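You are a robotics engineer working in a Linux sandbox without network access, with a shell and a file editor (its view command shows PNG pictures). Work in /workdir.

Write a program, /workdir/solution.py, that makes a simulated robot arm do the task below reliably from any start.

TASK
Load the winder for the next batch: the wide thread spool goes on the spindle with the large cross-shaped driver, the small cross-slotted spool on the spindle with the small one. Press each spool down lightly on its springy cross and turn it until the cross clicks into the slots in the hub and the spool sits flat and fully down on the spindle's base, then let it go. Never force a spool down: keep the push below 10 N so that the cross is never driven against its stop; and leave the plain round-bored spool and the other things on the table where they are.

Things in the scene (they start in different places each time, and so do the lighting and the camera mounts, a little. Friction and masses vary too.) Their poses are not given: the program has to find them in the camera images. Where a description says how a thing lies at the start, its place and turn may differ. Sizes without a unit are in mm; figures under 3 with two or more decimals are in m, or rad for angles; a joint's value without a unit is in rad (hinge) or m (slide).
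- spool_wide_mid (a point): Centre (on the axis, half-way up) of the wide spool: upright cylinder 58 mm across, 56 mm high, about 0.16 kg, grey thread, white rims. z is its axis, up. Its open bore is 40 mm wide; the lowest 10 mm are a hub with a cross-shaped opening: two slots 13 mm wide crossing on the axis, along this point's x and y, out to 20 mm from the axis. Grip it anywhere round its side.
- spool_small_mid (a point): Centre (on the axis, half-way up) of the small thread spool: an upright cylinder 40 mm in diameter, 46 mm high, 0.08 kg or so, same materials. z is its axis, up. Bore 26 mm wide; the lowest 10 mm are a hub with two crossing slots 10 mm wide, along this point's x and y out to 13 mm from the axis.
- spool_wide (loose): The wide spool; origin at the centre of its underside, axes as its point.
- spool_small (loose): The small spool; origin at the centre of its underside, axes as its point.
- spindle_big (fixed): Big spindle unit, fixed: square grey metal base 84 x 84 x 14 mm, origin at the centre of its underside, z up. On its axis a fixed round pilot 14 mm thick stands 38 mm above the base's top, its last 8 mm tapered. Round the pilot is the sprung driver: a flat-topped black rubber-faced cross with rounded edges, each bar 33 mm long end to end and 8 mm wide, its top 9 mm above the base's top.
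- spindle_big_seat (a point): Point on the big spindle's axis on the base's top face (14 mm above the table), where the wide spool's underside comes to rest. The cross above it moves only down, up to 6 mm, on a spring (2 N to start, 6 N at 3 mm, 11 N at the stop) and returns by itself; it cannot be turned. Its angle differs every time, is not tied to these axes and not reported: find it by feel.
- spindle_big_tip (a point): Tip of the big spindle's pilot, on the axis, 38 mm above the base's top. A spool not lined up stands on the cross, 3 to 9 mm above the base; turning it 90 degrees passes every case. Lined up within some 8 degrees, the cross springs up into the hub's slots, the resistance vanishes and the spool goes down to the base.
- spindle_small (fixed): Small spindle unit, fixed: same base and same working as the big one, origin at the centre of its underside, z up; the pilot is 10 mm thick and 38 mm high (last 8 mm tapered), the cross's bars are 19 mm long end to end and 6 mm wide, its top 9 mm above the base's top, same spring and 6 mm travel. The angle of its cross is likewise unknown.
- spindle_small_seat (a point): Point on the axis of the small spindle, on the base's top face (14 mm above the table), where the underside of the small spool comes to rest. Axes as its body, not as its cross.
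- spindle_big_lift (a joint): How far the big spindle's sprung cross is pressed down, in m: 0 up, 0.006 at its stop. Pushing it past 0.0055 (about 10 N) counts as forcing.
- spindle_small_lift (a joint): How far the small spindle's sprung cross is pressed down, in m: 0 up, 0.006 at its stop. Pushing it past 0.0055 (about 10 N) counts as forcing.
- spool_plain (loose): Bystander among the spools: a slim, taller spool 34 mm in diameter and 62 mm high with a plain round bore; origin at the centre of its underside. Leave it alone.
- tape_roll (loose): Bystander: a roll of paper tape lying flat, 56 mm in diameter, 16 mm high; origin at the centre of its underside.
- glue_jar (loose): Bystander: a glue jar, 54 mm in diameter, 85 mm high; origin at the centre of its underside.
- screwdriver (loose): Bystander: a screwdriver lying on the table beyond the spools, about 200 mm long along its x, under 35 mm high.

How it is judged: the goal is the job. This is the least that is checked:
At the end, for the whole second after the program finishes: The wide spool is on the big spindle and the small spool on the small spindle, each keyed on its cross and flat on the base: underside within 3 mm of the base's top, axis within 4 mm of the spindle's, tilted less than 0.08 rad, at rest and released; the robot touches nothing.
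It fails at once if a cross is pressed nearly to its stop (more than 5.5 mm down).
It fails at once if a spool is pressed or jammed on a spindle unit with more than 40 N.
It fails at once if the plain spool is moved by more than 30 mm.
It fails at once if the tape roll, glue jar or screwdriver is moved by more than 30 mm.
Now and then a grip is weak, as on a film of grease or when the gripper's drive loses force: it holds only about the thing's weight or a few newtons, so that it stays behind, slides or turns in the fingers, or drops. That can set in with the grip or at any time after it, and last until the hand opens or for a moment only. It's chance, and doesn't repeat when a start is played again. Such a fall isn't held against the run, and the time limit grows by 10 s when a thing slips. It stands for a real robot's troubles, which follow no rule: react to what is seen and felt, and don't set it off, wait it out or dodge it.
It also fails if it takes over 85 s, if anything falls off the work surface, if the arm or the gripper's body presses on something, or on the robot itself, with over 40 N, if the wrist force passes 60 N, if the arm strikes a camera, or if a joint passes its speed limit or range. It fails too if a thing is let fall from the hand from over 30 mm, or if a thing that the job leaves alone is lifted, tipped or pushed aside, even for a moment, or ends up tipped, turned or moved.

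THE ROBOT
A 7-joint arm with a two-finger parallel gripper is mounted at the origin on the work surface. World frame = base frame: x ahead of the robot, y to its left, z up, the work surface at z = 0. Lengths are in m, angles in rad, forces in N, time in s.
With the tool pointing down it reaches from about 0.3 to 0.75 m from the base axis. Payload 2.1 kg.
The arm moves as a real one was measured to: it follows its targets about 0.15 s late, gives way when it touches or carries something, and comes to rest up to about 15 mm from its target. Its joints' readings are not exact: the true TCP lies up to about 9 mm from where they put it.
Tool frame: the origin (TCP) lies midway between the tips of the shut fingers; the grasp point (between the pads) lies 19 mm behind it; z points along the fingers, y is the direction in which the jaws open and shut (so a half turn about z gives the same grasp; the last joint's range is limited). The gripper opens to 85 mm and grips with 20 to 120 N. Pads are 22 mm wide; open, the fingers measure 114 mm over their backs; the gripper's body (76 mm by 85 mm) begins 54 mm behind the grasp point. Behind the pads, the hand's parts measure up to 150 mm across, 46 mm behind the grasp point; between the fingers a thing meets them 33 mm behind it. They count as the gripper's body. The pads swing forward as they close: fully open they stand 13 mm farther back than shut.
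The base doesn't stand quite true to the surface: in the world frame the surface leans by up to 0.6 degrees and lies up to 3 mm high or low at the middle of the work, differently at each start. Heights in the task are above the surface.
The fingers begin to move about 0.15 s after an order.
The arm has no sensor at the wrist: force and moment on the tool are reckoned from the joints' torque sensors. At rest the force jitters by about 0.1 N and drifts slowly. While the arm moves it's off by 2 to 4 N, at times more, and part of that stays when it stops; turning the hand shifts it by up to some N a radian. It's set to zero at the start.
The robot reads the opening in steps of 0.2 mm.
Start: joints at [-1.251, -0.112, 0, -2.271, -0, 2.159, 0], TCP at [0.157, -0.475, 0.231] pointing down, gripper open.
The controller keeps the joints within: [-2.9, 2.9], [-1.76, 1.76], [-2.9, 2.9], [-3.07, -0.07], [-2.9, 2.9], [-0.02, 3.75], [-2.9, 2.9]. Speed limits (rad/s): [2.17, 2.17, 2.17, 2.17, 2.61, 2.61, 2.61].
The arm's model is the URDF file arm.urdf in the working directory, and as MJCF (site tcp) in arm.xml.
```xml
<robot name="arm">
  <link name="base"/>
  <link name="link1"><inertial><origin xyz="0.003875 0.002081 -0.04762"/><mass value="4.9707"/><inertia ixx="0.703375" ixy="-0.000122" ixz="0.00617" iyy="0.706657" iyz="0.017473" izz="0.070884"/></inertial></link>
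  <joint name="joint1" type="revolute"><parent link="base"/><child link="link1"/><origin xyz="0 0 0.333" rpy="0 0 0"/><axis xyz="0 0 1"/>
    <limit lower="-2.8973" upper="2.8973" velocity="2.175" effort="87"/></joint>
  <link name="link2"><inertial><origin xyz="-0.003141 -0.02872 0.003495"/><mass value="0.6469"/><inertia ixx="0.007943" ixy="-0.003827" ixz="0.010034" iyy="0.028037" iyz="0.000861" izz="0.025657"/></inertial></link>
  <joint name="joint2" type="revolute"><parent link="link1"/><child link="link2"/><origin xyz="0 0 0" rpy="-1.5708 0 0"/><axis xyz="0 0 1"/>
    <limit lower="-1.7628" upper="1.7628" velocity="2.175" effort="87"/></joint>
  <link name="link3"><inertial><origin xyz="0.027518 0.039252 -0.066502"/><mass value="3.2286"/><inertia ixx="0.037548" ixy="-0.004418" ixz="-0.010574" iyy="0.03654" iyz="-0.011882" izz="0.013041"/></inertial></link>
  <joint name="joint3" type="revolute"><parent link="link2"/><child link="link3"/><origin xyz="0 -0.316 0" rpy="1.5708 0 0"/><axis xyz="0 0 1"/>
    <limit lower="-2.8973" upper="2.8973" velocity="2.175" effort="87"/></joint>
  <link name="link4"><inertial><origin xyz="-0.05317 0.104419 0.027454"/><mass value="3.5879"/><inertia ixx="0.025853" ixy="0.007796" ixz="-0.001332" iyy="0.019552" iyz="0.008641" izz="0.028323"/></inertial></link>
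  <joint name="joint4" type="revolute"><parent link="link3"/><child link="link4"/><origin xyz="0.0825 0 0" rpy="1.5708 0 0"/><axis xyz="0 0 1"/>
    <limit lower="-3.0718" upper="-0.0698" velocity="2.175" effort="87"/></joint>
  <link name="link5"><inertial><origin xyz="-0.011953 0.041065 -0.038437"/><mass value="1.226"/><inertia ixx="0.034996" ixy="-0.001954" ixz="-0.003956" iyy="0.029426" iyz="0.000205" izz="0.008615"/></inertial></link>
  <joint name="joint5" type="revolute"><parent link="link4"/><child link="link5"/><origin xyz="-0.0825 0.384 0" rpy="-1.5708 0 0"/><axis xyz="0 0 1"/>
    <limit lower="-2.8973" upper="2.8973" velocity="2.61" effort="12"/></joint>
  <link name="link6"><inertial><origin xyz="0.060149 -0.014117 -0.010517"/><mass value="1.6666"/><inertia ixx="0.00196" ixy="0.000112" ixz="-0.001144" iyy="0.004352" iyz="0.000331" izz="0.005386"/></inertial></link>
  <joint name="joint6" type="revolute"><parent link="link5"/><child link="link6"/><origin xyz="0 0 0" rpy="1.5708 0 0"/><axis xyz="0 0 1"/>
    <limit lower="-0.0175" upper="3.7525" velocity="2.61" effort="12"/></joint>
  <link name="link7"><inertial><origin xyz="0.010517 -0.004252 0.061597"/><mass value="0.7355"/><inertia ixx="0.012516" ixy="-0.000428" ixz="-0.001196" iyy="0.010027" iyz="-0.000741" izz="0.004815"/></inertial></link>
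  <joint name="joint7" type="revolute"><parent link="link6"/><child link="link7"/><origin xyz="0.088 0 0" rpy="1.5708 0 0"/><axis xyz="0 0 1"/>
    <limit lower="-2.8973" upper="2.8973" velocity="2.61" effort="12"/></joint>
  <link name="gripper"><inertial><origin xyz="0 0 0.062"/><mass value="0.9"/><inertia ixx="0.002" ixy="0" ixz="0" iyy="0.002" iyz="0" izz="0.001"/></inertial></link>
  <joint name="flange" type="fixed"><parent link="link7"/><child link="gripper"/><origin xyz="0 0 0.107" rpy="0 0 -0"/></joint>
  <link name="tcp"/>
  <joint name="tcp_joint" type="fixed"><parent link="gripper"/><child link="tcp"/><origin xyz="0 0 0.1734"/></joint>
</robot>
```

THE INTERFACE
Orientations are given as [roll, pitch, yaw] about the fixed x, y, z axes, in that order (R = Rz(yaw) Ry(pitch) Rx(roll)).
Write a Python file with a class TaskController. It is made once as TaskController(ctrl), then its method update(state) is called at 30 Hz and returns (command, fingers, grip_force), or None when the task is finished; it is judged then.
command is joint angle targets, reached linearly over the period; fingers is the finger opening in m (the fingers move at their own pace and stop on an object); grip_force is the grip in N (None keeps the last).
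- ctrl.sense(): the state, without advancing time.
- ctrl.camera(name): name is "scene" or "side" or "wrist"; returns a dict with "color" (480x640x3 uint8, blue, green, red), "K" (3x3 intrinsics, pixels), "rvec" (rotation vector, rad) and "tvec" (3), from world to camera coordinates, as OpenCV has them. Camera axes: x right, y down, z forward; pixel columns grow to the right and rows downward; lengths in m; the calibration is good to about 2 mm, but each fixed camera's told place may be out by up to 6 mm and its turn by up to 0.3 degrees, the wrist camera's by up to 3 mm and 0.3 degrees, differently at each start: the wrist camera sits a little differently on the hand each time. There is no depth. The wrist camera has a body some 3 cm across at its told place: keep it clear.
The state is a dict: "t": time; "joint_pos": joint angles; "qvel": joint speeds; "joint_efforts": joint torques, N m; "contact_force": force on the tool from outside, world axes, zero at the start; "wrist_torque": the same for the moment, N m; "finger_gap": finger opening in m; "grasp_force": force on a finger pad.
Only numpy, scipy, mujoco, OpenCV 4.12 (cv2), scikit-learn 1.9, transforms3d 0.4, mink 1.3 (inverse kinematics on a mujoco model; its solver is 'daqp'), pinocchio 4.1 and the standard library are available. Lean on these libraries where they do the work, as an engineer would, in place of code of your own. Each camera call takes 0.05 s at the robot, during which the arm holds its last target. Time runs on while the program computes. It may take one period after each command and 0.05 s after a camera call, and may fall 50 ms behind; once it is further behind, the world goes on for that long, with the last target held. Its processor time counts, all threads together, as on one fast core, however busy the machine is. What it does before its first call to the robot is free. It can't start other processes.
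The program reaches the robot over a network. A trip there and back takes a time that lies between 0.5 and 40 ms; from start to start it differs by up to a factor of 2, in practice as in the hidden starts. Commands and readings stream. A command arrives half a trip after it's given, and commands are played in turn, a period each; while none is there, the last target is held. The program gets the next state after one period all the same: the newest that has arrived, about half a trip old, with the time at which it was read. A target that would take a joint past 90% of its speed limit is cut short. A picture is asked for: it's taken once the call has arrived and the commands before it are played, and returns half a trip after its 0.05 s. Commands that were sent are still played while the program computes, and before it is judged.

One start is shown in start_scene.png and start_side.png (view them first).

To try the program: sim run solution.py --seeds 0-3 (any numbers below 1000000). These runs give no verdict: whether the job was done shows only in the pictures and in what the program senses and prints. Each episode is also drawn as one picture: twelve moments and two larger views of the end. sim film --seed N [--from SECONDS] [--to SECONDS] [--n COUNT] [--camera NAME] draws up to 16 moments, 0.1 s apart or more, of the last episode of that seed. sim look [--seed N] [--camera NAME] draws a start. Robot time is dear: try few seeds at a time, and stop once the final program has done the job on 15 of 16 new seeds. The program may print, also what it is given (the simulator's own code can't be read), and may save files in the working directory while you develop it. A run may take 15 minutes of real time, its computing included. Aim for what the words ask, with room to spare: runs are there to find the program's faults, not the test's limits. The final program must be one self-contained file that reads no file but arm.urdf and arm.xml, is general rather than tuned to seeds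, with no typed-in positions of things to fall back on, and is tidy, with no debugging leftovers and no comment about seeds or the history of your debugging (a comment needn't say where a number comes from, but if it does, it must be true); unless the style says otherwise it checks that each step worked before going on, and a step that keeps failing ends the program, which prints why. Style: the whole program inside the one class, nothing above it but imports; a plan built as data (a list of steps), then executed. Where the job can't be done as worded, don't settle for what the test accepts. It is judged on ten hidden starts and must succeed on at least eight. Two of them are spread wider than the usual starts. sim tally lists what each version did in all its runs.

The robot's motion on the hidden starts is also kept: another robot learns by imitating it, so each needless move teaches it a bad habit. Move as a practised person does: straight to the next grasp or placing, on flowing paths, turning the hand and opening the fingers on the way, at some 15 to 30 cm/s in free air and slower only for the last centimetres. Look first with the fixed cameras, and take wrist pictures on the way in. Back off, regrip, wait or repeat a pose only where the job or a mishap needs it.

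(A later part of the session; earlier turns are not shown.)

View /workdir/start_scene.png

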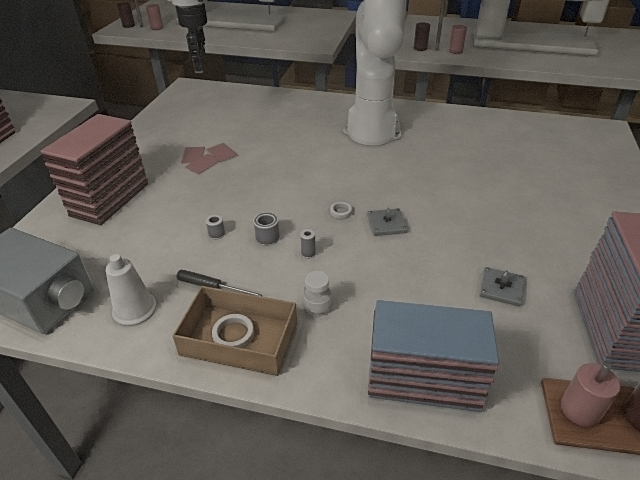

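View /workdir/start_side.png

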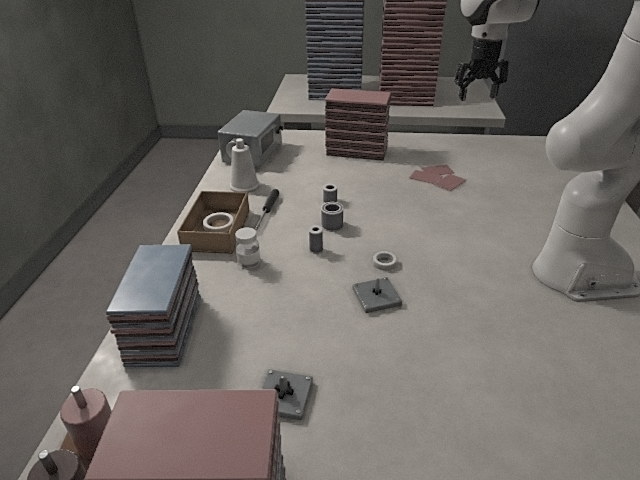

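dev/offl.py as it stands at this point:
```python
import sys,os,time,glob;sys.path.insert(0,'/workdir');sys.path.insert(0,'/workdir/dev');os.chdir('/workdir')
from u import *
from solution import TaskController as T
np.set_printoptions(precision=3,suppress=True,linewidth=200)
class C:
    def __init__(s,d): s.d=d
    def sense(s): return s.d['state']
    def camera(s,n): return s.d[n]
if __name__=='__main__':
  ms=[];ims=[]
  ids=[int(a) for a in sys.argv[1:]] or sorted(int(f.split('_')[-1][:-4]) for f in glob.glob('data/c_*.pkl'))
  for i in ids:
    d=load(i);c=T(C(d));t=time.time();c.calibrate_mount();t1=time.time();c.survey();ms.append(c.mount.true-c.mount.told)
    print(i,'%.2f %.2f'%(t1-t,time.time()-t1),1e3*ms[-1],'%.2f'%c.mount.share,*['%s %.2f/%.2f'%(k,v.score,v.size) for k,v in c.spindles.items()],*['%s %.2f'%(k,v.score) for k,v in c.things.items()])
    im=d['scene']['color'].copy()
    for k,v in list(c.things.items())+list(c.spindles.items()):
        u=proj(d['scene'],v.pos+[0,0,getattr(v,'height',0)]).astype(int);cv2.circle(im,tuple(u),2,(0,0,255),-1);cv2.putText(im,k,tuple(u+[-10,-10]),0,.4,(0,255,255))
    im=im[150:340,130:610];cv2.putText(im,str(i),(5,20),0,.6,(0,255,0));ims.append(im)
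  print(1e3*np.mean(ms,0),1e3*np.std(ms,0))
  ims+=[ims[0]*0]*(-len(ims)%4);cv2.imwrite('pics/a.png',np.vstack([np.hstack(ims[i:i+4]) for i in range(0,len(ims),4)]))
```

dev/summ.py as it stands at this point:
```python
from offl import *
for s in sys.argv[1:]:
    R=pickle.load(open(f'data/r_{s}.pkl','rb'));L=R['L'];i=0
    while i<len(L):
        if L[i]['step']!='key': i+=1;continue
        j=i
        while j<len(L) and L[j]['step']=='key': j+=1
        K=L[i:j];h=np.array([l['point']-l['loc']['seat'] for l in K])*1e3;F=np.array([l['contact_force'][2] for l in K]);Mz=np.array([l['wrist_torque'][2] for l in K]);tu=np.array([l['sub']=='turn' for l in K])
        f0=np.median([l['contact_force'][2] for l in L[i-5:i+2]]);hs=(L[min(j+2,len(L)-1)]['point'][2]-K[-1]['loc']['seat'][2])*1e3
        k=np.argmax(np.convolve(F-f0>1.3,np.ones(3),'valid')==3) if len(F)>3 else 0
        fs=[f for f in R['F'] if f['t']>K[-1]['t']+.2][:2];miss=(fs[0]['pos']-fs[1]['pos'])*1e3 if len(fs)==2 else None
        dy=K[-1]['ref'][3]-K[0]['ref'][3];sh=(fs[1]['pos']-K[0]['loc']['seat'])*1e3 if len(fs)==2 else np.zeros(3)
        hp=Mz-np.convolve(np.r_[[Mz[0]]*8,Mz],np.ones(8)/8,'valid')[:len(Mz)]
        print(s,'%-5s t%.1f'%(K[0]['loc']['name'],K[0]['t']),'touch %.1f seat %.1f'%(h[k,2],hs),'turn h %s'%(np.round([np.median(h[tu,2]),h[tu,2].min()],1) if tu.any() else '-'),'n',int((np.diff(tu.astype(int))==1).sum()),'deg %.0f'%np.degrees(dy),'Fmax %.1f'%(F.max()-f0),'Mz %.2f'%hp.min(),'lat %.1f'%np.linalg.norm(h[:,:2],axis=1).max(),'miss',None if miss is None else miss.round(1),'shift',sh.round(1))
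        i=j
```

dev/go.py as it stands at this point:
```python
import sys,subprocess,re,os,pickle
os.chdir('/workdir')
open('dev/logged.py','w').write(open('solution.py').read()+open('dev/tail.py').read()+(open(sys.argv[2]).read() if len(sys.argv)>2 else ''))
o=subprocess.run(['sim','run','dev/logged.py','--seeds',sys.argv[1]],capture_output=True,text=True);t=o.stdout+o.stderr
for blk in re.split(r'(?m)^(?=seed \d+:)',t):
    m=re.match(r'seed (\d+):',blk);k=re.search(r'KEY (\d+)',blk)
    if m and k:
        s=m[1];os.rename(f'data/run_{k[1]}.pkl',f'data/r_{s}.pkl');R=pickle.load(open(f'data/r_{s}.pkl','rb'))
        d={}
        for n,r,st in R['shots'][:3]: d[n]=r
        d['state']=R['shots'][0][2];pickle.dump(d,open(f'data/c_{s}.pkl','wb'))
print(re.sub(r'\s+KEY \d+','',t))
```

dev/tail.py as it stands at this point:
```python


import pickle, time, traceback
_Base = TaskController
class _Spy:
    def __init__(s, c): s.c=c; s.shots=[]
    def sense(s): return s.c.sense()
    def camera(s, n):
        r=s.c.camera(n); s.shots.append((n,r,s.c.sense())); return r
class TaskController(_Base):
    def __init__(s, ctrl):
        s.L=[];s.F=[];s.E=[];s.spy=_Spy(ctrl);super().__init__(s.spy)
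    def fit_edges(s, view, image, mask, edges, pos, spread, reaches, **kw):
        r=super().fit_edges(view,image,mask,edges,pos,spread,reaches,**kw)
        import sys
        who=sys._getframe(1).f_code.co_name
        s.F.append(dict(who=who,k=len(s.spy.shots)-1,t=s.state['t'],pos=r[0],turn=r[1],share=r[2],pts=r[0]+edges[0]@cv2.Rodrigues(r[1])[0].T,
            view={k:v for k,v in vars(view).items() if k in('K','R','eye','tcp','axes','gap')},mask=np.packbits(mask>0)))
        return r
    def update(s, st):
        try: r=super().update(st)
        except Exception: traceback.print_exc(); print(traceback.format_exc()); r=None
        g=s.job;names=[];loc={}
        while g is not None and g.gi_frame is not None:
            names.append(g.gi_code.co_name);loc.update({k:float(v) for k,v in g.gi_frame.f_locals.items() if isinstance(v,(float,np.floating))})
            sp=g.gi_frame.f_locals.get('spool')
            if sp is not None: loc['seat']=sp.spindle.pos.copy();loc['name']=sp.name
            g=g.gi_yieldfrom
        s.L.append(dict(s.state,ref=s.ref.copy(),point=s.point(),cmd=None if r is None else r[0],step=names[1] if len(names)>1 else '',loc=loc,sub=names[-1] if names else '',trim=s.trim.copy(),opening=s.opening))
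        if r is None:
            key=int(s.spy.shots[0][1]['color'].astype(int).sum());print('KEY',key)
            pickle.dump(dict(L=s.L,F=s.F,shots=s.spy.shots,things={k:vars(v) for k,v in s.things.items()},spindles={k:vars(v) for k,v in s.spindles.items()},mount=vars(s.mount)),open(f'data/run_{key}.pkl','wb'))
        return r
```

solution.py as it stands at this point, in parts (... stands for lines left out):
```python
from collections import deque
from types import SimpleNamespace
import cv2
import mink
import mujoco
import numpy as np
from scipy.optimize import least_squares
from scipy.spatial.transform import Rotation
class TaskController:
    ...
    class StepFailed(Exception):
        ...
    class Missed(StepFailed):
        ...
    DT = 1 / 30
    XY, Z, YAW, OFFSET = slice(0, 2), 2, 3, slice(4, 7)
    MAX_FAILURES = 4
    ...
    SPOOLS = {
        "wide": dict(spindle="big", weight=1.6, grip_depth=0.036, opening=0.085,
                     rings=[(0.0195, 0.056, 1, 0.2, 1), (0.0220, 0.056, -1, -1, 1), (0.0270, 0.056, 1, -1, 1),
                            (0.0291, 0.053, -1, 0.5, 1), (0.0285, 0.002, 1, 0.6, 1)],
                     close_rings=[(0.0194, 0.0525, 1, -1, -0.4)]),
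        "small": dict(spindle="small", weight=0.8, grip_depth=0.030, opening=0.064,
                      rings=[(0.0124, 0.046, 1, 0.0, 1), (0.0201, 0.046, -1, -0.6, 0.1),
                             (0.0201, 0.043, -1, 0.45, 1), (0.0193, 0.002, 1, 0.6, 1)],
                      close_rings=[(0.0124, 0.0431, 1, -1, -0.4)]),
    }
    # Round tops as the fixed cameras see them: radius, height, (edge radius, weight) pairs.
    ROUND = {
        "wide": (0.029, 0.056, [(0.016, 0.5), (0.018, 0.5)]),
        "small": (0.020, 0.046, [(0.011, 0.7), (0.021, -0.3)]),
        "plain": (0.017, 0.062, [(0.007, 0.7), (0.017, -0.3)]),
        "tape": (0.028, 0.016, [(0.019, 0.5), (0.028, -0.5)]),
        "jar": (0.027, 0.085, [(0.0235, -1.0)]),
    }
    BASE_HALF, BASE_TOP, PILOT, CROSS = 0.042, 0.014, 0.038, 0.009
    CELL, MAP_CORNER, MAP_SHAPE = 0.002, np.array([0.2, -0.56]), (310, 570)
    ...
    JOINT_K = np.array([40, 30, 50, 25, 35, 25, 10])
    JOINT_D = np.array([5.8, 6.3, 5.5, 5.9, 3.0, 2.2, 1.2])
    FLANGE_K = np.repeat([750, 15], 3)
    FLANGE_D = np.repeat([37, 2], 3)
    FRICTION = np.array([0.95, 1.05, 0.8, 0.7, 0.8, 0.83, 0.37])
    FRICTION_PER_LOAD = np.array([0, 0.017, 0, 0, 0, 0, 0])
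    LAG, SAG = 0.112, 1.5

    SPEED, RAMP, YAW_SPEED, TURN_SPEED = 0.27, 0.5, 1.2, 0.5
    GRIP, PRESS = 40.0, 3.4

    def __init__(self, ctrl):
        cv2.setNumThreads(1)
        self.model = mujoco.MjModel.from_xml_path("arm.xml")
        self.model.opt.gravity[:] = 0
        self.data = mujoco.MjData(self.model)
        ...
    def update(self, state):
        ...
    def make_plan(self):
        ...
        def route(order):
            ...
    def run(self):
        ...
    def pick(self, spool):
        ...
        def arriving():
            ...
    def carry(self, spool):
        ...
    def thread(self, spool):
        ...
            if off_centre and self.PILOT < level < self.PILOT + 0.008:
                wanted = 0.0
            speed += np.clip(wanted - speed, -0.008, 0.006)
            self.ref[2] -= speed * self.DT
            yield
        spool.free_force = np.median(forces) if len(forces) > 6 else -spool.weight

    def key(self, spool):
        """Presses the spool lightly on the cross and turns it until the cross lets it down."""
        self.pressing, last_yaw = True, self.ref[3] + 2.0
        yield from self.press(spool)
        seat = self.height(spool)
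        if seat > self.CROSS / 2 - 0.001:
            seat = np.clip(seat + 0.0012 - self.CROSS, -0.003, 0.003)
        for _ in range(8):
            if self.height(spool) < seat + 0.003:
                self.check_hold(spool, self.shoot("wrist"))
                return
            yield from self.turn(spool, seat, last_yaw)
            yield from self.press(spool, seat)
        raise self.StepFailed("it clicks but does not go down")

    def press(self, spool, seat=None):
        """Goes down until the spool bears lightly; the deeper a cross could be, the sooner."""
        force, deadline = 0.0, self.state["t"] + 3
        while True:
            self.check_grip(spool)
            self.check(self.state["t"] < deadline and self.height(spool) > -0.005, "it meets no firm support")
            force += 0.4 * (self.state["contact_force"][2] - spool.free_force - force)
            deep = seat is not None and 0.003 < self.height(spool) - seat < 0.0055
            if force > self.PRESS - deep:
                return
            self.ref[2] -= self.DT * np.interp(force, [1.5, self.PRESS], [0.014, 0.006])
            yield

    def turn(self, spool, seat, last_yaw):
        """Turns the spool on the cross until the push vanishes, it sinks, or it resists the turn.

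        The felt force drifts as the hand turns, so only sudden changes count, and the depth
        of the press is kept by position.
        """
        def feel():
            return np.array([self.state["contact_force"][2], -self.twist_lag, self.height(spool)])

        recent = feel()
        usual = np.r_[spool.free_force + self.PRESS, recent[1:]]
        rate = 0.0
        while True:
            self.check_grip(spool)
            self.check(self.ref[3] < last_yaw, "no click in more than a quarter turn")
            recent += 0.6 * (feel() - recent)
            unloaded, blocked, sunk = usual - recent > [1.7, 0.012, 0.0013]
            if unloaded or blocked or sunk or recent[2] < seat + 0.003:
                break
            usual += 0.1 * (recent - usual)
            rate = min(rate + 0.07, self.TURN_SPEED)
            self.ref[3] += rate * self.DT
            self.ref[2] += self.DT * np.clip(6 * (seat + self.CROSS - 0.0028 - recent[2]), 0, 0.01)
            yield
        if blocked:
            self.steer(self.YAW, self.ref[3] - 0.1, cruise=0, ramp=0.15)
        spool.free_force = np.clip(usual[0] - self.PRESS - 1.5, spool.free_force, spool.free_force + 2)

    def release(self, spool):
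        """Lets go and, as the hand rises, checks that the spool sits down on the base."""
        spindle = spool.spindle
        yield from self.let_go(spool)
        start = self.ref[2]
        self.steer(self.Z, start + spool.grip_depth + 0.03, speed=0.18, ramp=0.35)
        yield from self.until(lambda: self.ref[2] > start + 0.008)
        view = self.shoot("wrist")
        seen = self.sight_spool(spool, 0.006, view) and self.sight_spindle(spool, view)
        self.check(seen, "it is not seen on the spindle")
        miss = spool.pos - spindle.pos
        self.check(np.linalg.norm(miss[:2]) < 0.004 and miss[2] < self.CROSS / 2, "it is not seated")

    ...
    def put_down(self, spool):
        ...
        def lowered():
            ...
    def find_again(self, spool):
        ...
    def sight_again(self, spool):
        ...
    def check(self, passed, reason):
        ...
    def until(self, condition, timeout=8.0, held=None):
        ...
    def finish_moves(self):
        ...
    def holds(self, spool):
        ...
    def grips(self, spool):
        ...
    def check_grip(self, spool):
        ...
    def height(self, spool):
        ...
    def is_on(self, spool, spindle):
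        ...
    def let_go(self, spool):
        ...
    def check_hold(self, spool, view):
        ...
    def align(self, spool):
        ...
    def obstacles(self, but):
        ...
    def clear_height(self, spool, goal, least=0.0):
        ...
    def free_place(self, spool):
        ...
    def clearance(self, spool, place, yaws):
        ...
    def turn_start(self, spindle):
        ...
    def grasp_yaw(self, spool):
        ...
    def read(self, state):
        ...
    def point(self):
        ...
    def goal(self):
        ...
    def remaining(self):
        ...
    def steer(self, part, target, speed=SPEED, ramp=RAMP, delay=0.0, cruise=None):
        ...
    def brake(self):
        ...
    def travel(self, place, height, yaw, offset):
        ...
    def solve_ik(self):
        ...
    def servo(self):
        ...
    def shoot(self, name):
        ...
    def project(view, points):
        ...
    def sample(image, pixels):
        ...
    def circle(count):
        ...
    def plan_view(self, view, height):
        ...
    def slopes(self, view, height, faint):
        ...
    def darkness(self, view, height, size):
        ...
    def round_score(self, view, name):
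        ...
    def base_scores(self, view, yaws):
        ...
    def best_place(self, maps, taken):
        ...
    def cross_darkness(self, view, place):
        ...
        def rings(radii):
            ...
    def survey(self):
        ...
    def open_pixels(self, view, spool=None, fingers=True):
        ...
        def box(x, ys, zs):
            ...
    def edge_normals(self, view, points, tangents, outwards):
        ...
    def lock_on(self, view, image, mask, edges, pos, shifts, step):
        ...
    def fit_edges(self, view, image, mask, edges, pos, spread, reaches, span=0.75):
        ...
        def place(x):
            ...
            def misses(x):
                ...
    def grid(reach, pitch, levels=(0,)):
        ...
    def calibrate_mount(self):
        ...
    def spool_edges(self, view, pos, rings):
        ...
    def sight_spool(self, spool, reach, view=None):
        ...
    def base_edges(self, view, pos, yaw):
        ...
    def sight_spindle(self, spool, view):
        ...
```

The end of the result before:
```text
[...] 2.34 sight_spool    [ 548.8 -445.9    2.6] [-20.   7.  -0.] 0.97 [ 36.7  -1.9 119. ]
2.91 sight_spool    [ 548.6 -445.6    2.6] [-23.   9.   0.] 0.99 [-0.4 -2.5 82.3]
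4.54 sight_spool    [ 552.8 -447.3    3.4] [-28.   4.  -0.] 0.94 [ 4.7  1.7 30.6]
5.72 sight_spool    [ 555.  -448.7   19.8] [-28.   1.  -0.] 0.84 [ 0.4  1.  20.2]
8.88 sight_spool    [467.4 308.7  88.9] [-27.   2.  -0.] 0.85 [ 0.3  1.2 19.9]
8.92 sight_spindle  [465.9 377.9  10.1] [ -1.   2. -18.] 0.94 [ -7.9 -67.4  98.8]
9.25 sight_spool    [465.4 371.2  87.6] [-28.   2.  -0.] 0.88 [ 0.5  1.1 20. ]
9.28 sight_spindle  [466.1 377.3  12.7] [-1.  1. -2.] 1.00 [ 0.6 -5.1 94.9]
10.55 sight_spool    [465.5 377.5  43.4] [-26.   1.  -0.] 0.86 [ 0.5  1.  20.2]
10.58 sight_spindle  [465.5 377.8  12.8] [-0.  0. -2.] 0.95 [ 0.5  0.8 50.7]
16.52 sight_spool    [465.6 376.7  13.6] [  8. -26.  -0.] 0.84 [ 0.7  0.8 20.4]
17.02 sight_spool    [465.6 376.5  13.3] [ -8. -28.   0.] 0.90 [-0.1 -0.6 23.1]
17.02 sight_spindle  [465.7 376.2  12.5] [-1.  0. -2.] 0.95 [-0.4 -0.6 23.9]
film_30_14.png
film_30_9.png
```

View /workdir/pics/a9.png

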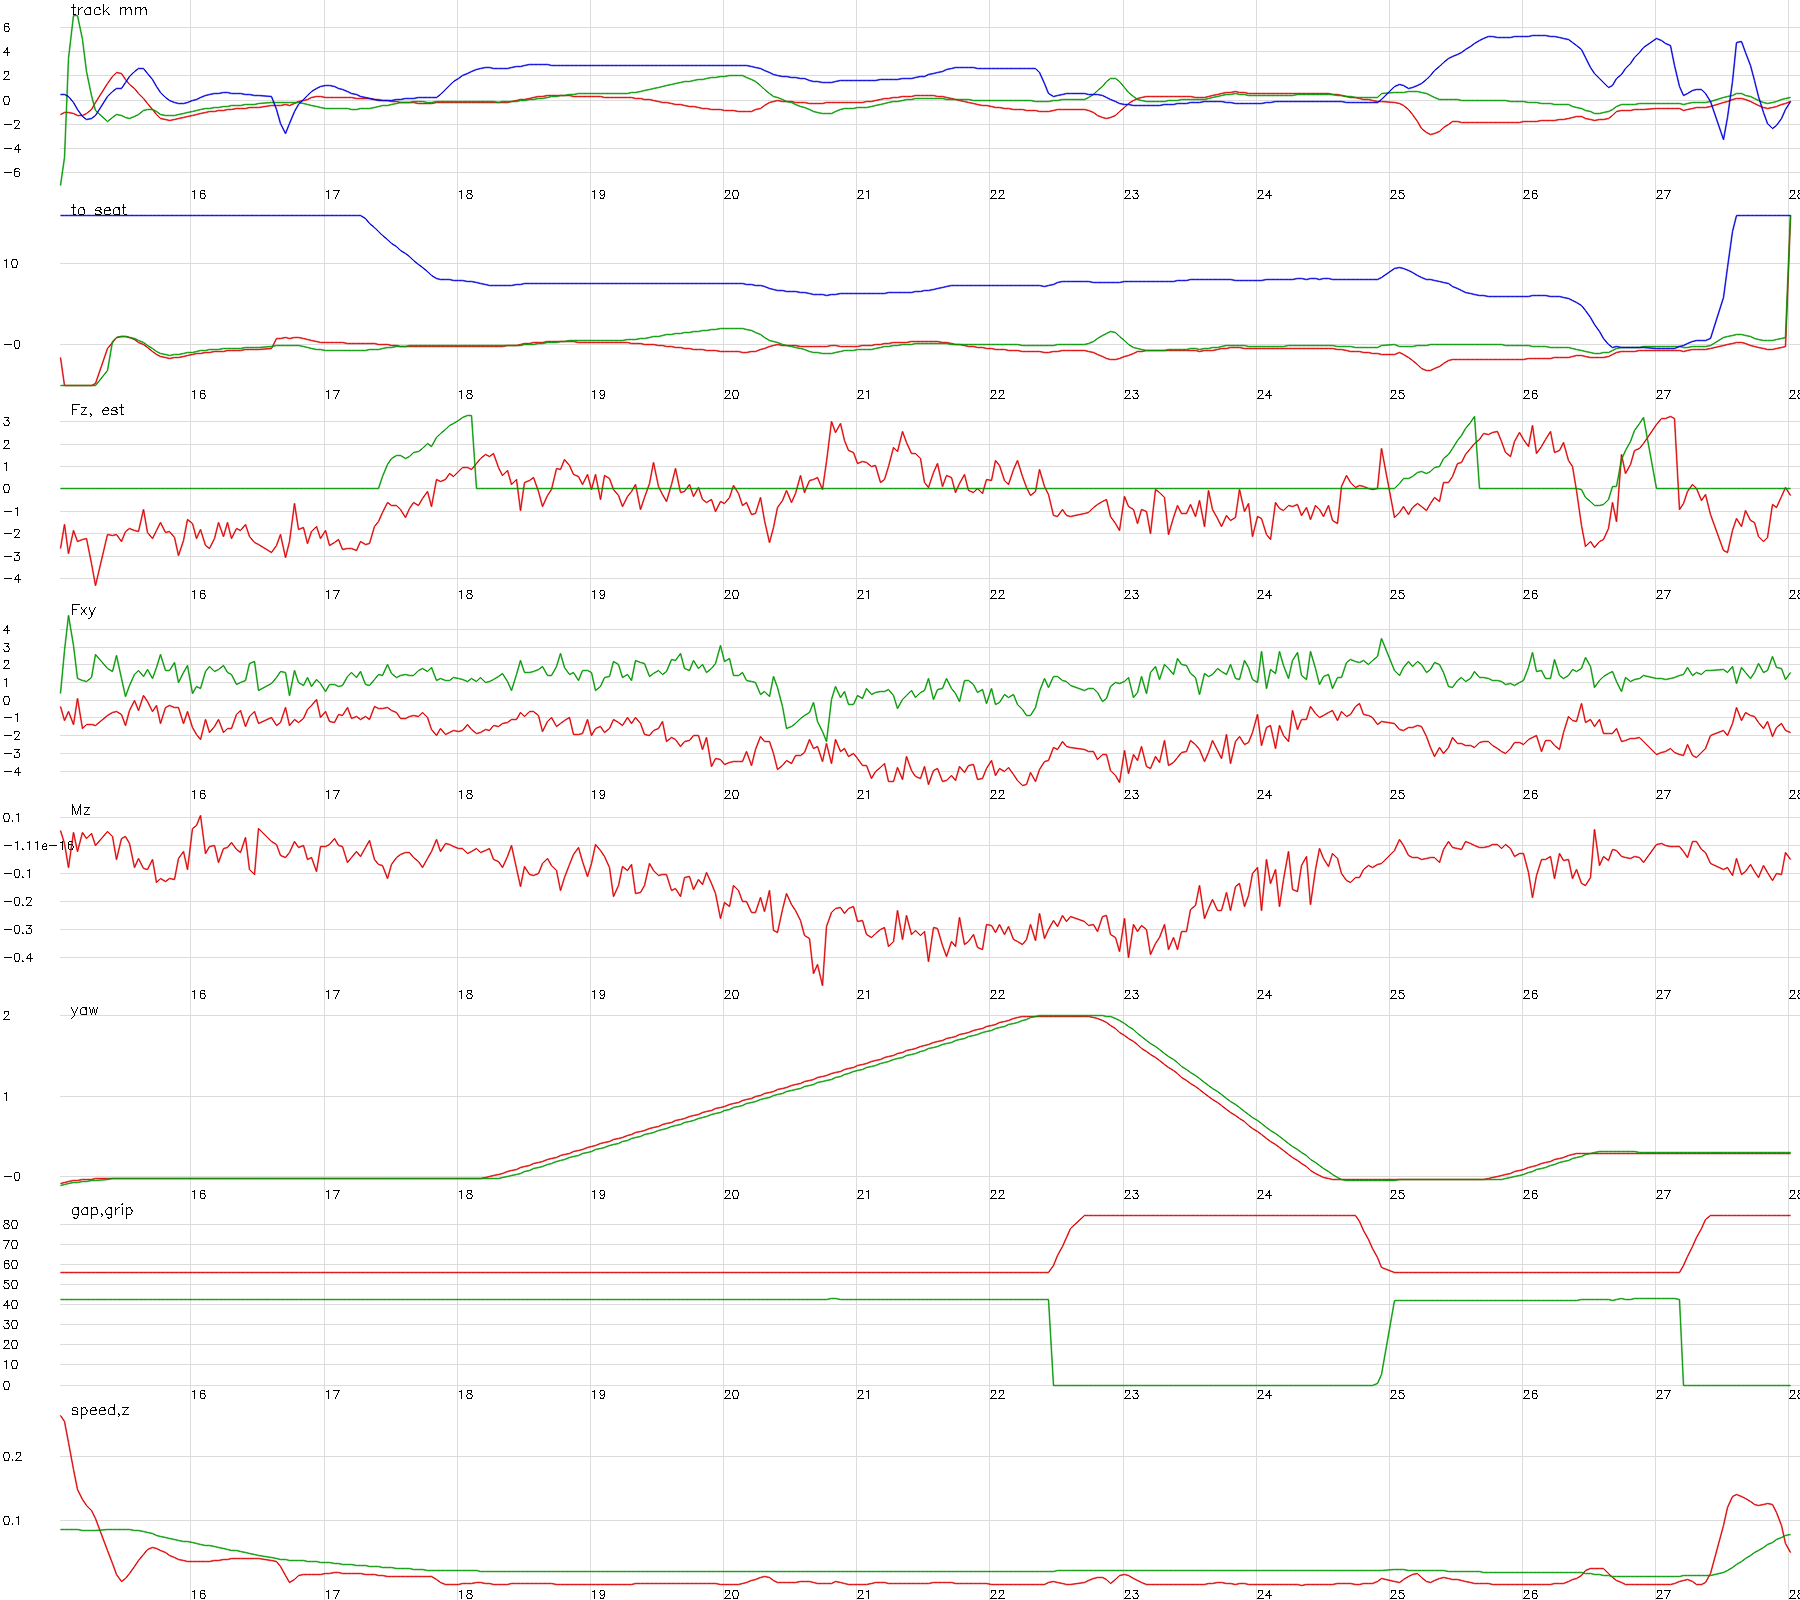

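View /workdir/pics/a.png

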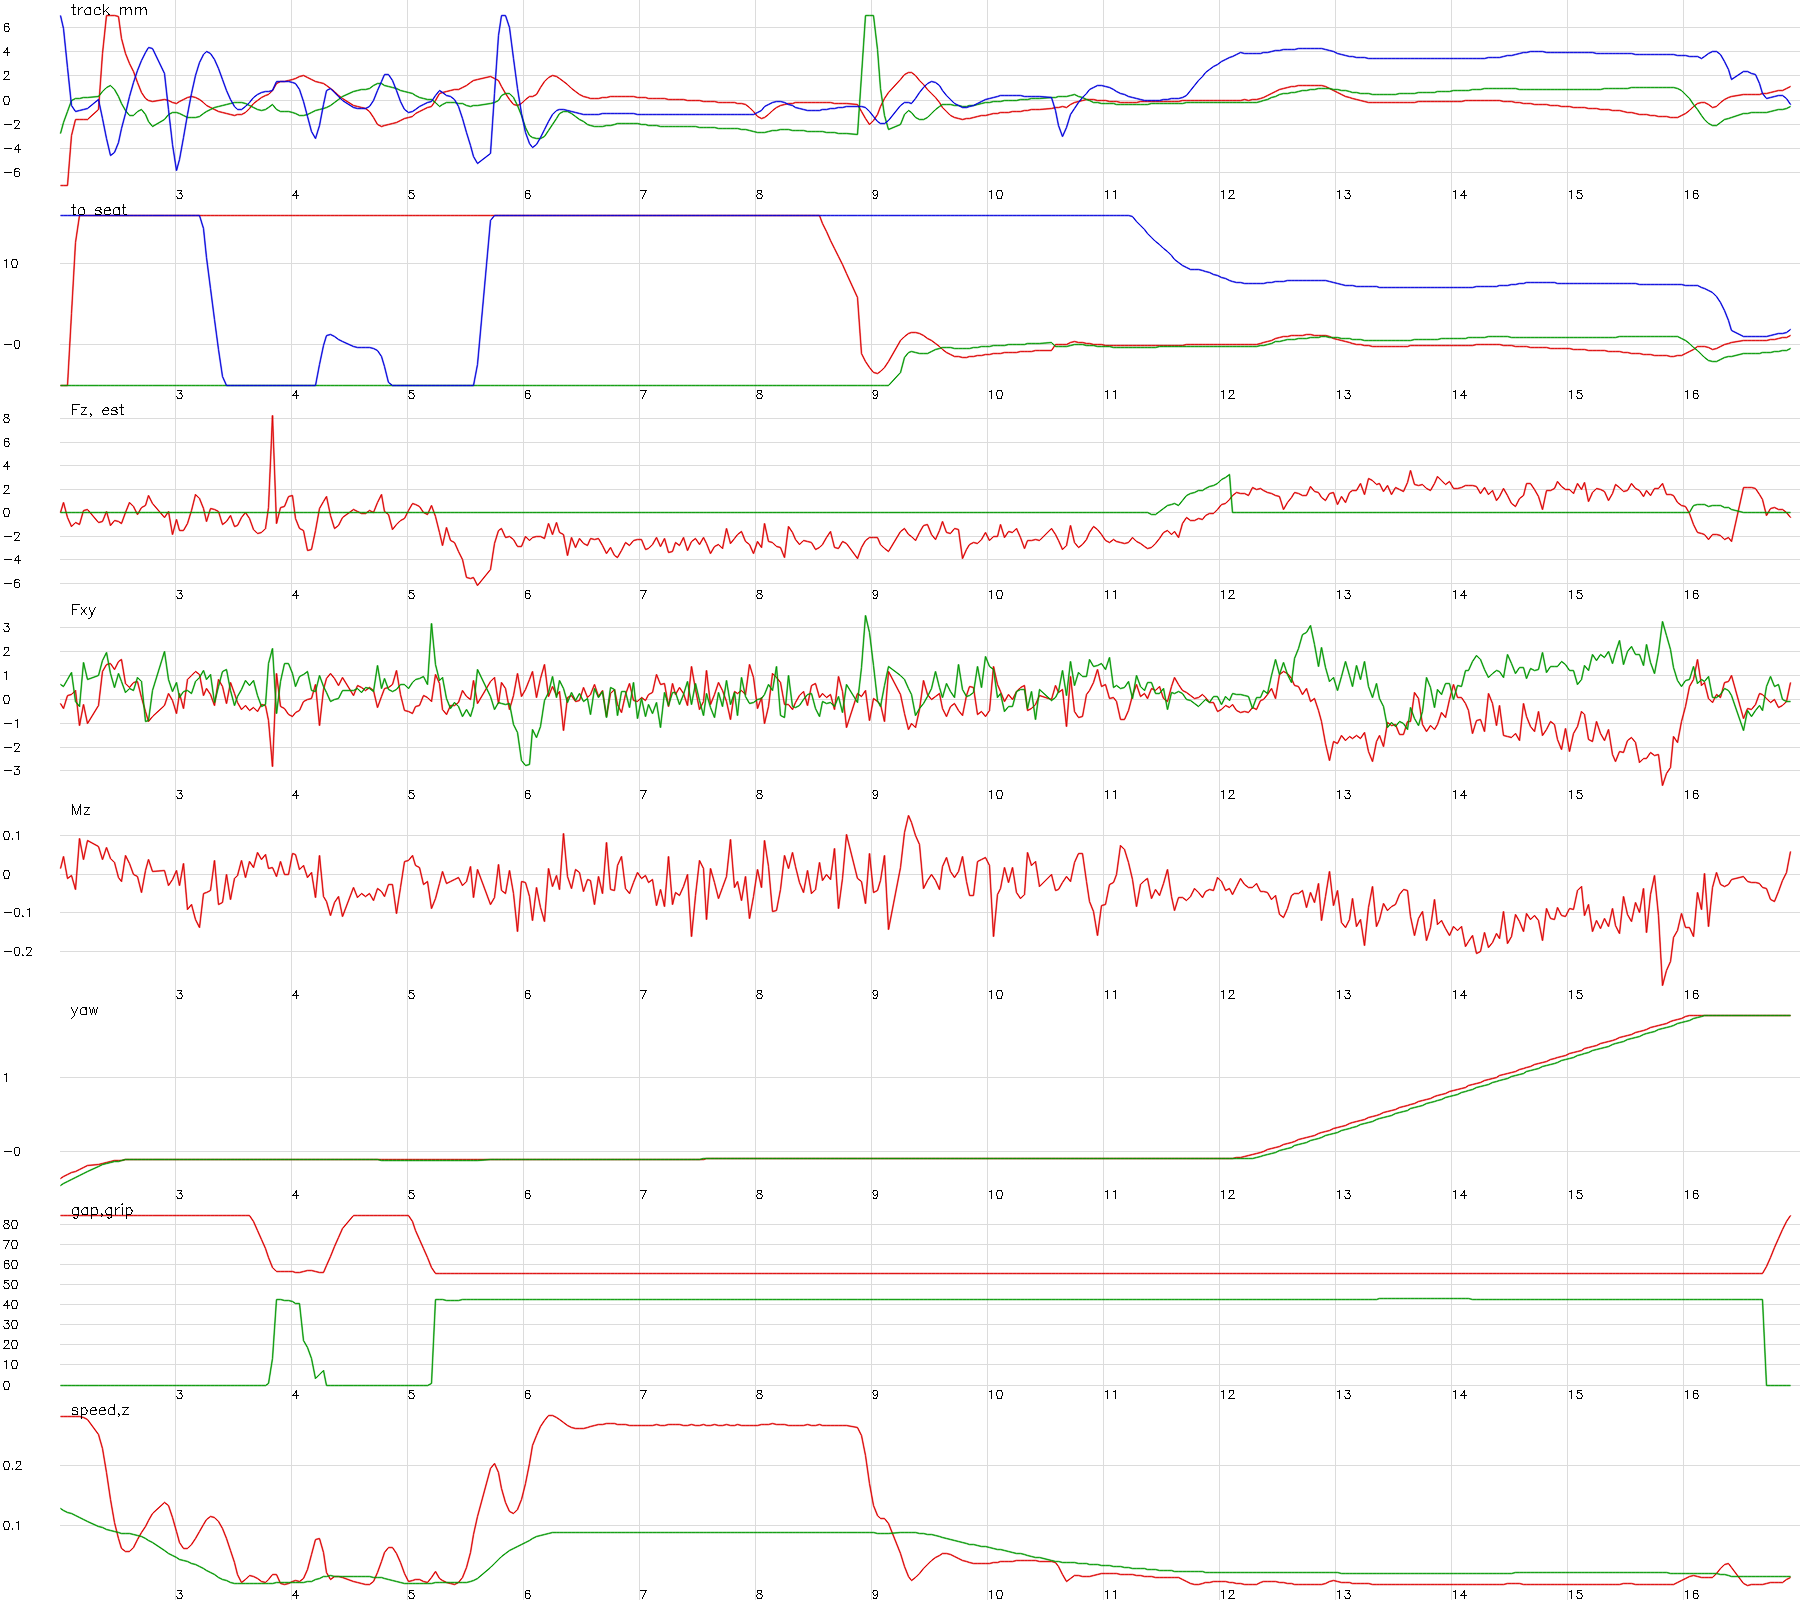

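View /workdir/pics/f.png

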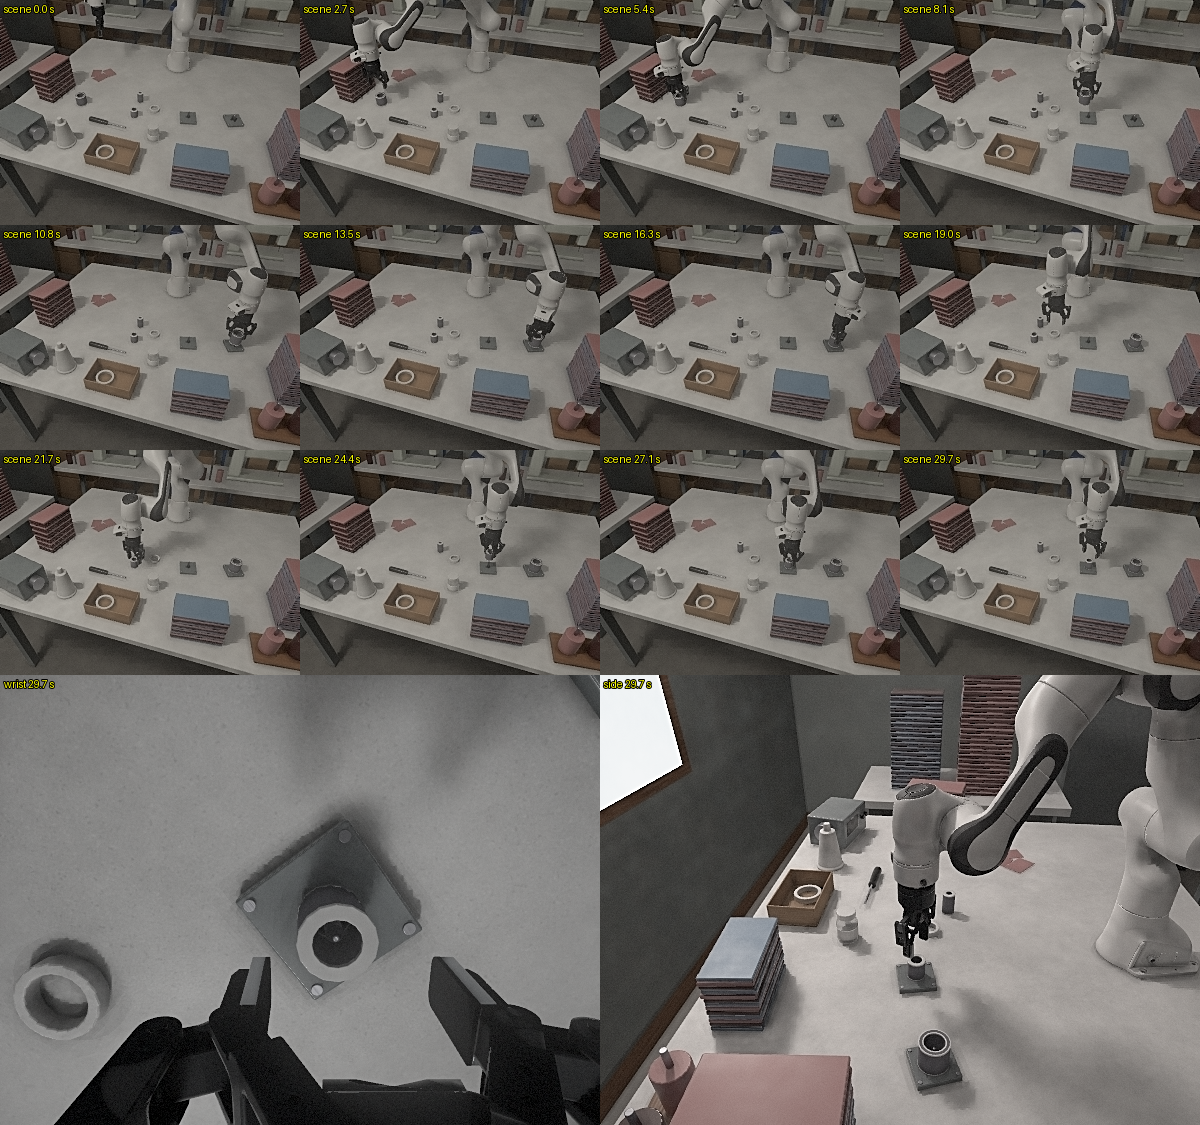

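```bash
cd /workdir; cat > dev/mnt.py <<'E'
from offl import *
A=[];b=[];ys=[];ms=[]
for s in sys.argv[1:]:
    R=pickle.load(open(f'data/r_{s}.pkl','rb'));F=[f for f in R['F'] if f['who']=='sight_spindle' and f['share']>.6];ms.append(R['mount']['true']-R['mount']['told'])
    for f,g in zip(F,F[1:]):
        if np.linalg.norm(f['pos']-g['pos'])<.006 and g['t']-f['t']>2:
            dR=(g['view']['axes']-f['view']['axes'])[:2,:2]
            if np.abs(dR).max()>.4: print(s,np.linalg.solve(dR,(g['pos']-f['pos'])[:2])*1e3,'%.1f'%np.abs(dR).max(),ms[-1]*1e3);A.append(dR);b.append((g['pos']-f['pos'])[:2])
print(np.linalg.lstsq(np.vstack(A),np.concatenate(b),rcond=None)[0]*1e3,np.mean(ms,0)*1e3)
E
python dev/mnt.py 0 1 2 3 5 6 7 8 9 10 11 12 13 14
```

```text
0 [ 0.687 -1.108] 1.0 [-2.472  1.431  0.851]
1 [-0.66   0.511] 0.8 [-2.178 -1.544  0.372]
2 [0.858 0.   ] 1.0 [-3.288  0.968 -0.296]
6 [-0.456 -1.146] 0.7 [-1.094  1.401  2.091]
8 [-1.359 -0.535] 0.4 [-1.796 -0.488  0.71 ]
10 [ 0.318 -0.917] 1.0 [-2.729 -1.395 -1.482]
11 [ 0.259 -1.498] 0.9 [-3.211  1.41  -0.794]
12 [-1.147 -1.171] 1.3 [-0.133  0.274  1.773]
12 [-0.313 -2.086] 0.8 [-0.133  0.274  1.773]
14 [-0.689 -0.661] 1.3 [-2.415  1.234  0.293]
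[-0.256 -0.848] [-1.55   0.615  0.456]
```

```bash
cd /workdir; python - <<'E'
exec(open('dev/ed.py').read())
between('    def key(self','    def release','''    def key(self, spool):
        """Presses the spool lightly on the cross and turns it until the cross lets it down."""
        self.pressing, last_yaw = True, self.ref[3] + 2.0
        yield from self.press(spool)
        seated = max(self.SEATED, self.height(spool) - 0.0055)
        for _ in range(6):
            if self.height(spool) < seated:
                self.check_hold(spool, self.shoot("wrist"))
                return
            yield from self.turn(spool, last_yaw)
            yield from self.press(spool)
        raise self.StepFailed("it clicks but does not go down")

    def press(self, spool):
        """Goes down until the spool bears on the cross or the base.

        Force and height are each a little uncertain, so both have a say: the deeper the
        cross would be by the height, the less force it takes to stop.
        """
        force, deadline = 0.0, self.state["t"] + 3
        while True:
            self.check_grip(spool)
            self.check(self.state["t"] < deadline and self.height(spool) > -0.005, "it meets no firm support")
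            force += 0.4 * (self.state["contact_force"][2] - spool.free_force - force)
            enough = np.interp(self.CROSS - self.height(spool), *self.PRESS)
            if force > enough:
                return
            self.ref[2] -= self.DT * np.interp(enough - force, [0, 2], [0.007, 0.015])
            yield

    def turn(self, spool, last_yaw):
        """Turns the spool on the cross until the push vanishes, it sinks, or it resists the turn.

        The felt force drifts as the hand turns, so only sudden changes count, and the depth
        of the press is kept by position.
        """
        def feel():
            return np.array([self.state["contact_force"][2], -self.twist_lag, self.height(spool)])

        recent, usual = feel(), feel()
        lowest, rate = self.height(spool) - 0.0007, 0.0
        usual[0] = min(usual[0], spool.free_force + 4)
        while True:
            self.check_grip(spool)
            self.check(self.ref[3] < last_yaw, "no click in more than a quarter turn")
            recent += 0.6 * (feel() - recent)
            unloaded, blocked, sunk = usual - recent > [1.7, 0.012, 0.0013]
            if unloaded or blocked or sunk or recent[2] < lowest - 0.002:
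                break
            usual += 0.1 * (recent - usual)
            rate = min(rate + 0.07, self.TURN_SPEED)
            self.ref[3] += rate * self.DT
            self.ref[2] += self.DT * np.clip(4 * (lowest - recent[2]), 0, 0.006)
            yield
        if blocked:
            self.steer(self.YAW, self.ref[3] - 0.1, cruise=0, ramp=0.15)
        spool.free_force = np.clip(usual[0] - 6, spool.free_force, spool.free_force + 2)

''')
rep("    GRIP, PRESS = 40.0, 3.4","    GRIP, SEATED = 40.0, 0.0035\n    PRESS = ([0.001, 0.0033], [5.8, 3.0])  # depths of the cross, and the force that ends a press there")
rep("(0.0124, 0.0431,","(0.0124, 0.0433,")
rep("maxlen=9)\n        looked","maxlen=15)\n        looked")
save()
t=open('dev/tail.py').read().replace("    def update(s, st):","""    def put_down(s, spool):
        print('   at t=%.2f z=%.0f mm, speed %.2f, force %.0f'%(s.state['t'],1e3*(s.point()[2]-spool.floor),np.linalg.norm(s.queue[0,:3])*30,s.state['grasp_force']))
        yield from super().put_down(spool)
    def update(s, st):""");open('dev/tail.py','w').write(t)
E
python - <<'E'
import pickle
for s in (7,10,12,14):
    L=pickle.load(open(f'/workdir/data/r_{s}.pkl','rb'))['L']
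    for i in range(1,len(L)):
        if L[i]['step']=='put_down'!=L[i-1]['step']: print(s,round(L[i]['t'],2),[(round(l['point'][2]*1e3),round(l['grasp_force'])) for l in L[i-4:i+14]])
E
python dev/go.py 15-22 | grep -v drawn; python dev/summ.py 15 16 17 18 19 20 21 22
```

```text
7 19.62 [(22, 38), (22, 38), (21, 38), (21, 35), (21, 13), (20, 22), (20, 23), (20, 26), (20, 35), (20, 37), (20, 0), (20, 0), (20, 0), (20, 0), (20, 0), (20, 0), (20, 0), (20, 0)]
10 17.38 [(3, 40), (3, 40), (3, 38), (3, 39), (3, 22), (4, 7), (5, 3), (8, 3), (11, 2), (14, 2), (15, 0), (16, 0), (16, 0), (15, 0), (15, 0), (15, 0), (14, 0), (14, 0)]
12 4.11 [(5, 40), (5, 40), (5, 38), (5, 31), (5, 9), (6, 6), (7, 5), (9, 4), (12, 4), (15, 3), (16, 0), (17, 0), (16, 0), (16, 0), (16, 0), (16, 0), (16, 0), (15, 0)]
14 4.11 [(4, 42), (4, 42), (4, 41), (5, 41), (5, 22), (5, 18), (6, 13), (9, 3), (12, 5), (14, 7), (15, 0), (15, 0), (15, 0), (15, 0), (14, 0), (14, 0), (14, 0), (14, 0)]
14 21.18 [(1, 40), (1, 40), (2, 37), (2, 33), (2, 23), (2, 7), (4, 4), (6, 3), (9, 3), (11, 3), (12, 0), (13, 0), (13, 0), (13, 0), (12, 0), (12, 0), (12, 0), (12, 0)]
seed 15: ran (25.26 s, 0.46 s of it while the program computed)
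  peaks (forces smoothed over 0.04 s; joint_speed as a share of its limit): {'wrist_N': 5.34, 'joint_speed': 0.31}
  printed:
    Both spools are keyed and seated.
seed 16: ran (27.87 s, 0.44 s of it while the program computed)
  peaks (forces smoothed over 0.04 s; joint_speed as a share of its limit): {'wrist_N': 7.69, 'joint_speed': 0.47}
  printed:
    carry, small spool: the grip is fading
       at t=3.73 z=1 mm, speed 0.08, force 9
    key, small spool: no click in more than a quarter turn
       at t=14.06 z=18 mm, speed 0.00, force 41
    carry, small spool: it slid in the fingers
       at t=20.52 z=17 mm, speed 0.14, force 40
    carry, small spool: it is not seen in the hand
       at t=25.92 z=20 mm, speed 0.14, force 39
    Stopped: the small spool keeps failing
seed 17: ran (29.04 s, 0.43 s of it while the program computed)
  peaks (forces smoothed over 0.04 s; joint_speed as a share of its limit): {'wrist_N': 6.17, 'joint_speed': 0.61}
  printed:
    key, wide spool: no click in more than a quarter turn
       at t=22.06 z=23 mm, speed 0.00, force 43
    Both spools are keyed and seated.
seed 18: ran (27.87 s, 0.44 s of it while the program computed)
  peaks (forces smoothed over 0.04 s; joint_speed as a share of its limit): {'wrist_N': 11.84, 'joint_speed': 0.26}
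  printed:
    carry, small spool: the grip is fading
       at t=4.78 z=76 mm, speed 0.25, force 11
    thread, small spool: the grip is fading
       at t=10.43 z=35 mm, speed 0.00, force 22
    Both spools are keyed and seated.
seed 19: ran (23.74 s, 0.44 s of it while the program computed)
  peaks (forces smoothed over 0.04 s; joint_speed as a share of its limit): {'wrist_N': 5.47, 'joint_speed': 0.36}
  printed:
    Both spools are keyed and seated.
seed 20: ran (26.27 s, 0.44 s of it while the program computed)
  peaks (forces smoothed over 0.04 s; joint_speed as a share of its limit): {'wrist_N': 7.73, 'joint_speed': 0.26}
  printed:
    carry, wide spool: the grip is fading
       at t=14.50 z=1 mm, speed 0.08, force 11
    Both spools are keyed and seated.
seed 21: ran (32.49 s, 0.42 s of it while the program computed)
  peaks (forces smoothed over 0.04 s; joint_speed as a share of its limit): {'wrist_N': 8.63, 'joint_speed': 0.32}
  printed:
    carry, wide spool: the grip is fading
       at t=4.38 z=2 mm, speed 0.10, force 10
    carry, small spool: it slid in the fingers
       at t=15.58 z=24 mm, speed 0.15, force 40
    carry, small spool: it slid in the fingers
       at t=18.04 z=19 mm, speed 0.14, force 40
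    carry, small spool: it slid in the fingers
       at t=22.84 z=87 mm, speed 0.25, force 40
    Both spools are keyed and seated.
seed 22: ran (29.95 s, 0.44 s of it while the program computed)
  peaks (forces smoothed over 0.04 s; joint_speed as a share of its limit): {'wrist_N': 8.94, 'joint_speed': 0.37}
  printed:
    carry, small spool: it slid in the fingers
       at t=6.54 z=81 mm, speed 0.25, force 40
    Both spools are keyed and seated.
8 run

15 small t9.6 touch 0.6 seat 0.6 turn h - n 0 deg 0 Fmax 3.6 Mz -0.14 lat 0.9 miss [-0.4 -0.7  0.7] shift [-0.1  0.4  0.1]
15 wide  t19.8 touch 9.6 seat 1.4 turn h [7.  6.6] n 1 deg 52 Fmax 6.5 Mz -0.18 lat 2.7 miss [ 0.6 -0.7  0.1] shift [-0.8  0.8  1.6]
16 small t9.3 touch 8.1 seat 5.7 turn h [6.  5.7] n 1 deg 115 Fmax 5.9 Mz -0.24 lat 1.7 miss [ 5.8 -7.9 24.2] shift [-10.7   8.5 -17.6]
17 small t8.9 touch 13.1 seat -1.0 turn h - n 0 deg 0 Fmax 1.4 Mz -0.27 lat 0.5 miss [-0.1 -0.5 -0.3] shift [-0.1  0.4 -0.6]
17 wide  t17.2 touch 7.6 seat 5.7 turn h [5.5 4.6] n 1 deg 115 Fmax 5.8 Mz -0.43 lat 2.0 miss [ 1.1 -2.1  0.9] shift [-0.7  0.7  6.8]
17 wide  t24.9 touch 7.3 seat -0.5 turn h [6.3 5.9] n 1 deg 24 Fmax 2.9 Mz -0.22 lat 1.4 miss [ 0.4  0.8 -0. ] shift [-0.3 -0.6 -0.6]
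18 small t12.0 touch 8.0 seat 0.7 turn h [6.5 6.1] n 1 deg 40 Fmax 4.8 Mz -0.15 lat 1.4 miss [0.2 1.2 1. ] shift [-0.1 -1.2  0.1]
18 wide  t22.2 touch 8.8 seat 0.2 turn h [6.8 6.1] n 1 deg 58 Fmax 6.2 Mz -0.26 lat 1.8 miss [ 0.6  0.1 -0.5] shift [-0.2 -0.1  0.9]
19 small t9.0 touch 13.5 seat 1.5 turn h - n 0 deg 0 Fmax 1.4 Mz -0.06 lat 0.4 miss [-0.  -0.4  0.3] shift [0.  0.4 1. ]
19 wide  t19.1 touch 7.7 seat -1.1 turn h [6.  5.5] n 1 deg 29 Fmax 5.4 Mz -0.12 lat 1.9 miss [ 1.4 -0.3 -0.9] shift [-1.2  0.7  0.1]
20 small t7.7 touch 7.4 seat -1.0 turn h [6.  5.3] n 1 deg 62 Fmax 5.6 Mz -0.14 lat 1.9 miss [0.2 0.2 0.8] shift [ 0.3 -0.2 -1.4]
20 wide  t20.4 touch 8.3 seat 0.3 turn h [6.3 5.7] n 1 deg 67 Fmax 5.4 Mz -0.17 lat 2.8 miss [ 0.8  0.3 -1.3] shift [-1.3 -0.4  1.3]
21 wide  t10.1 touch 8.3 seat -0.1 turn h [6.  5.9] n 1 deg 12 Fmax 5.7 Mz -0.21 lat 1.3 miss [0.3 0.1 0.2] shift [-0.1 -0.1 -0.5]
21 small t28.4 touch 7.4 seat -0.7 turn h [5.4 4.8] n 1 deg 17 Fmax 4.9 Mz -0.16 lat 1.5 miss [ 1.  -0.1 -0.3] shift [-0.8  0.4 -0.9]
22 small t12.1 touch 8.4 seat 0.3 turn h [5.6 5.3] n 1 deg 70 Fmax 5.9 Mz -0.37 lat 2.3 miss [-0.5  1.6  0.2] shift [ 0.1 -1.8 -0.3]
22 wide  t25.3 touch 8.8 seat 0.3 turn h [6.6 5.6] n 1 deg 32 Fmax 5.4 Mz -0.22 lat 1.6 miss [-1.7  0.7  0.4] shift [-0.4 -1.1 -0.3]
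```

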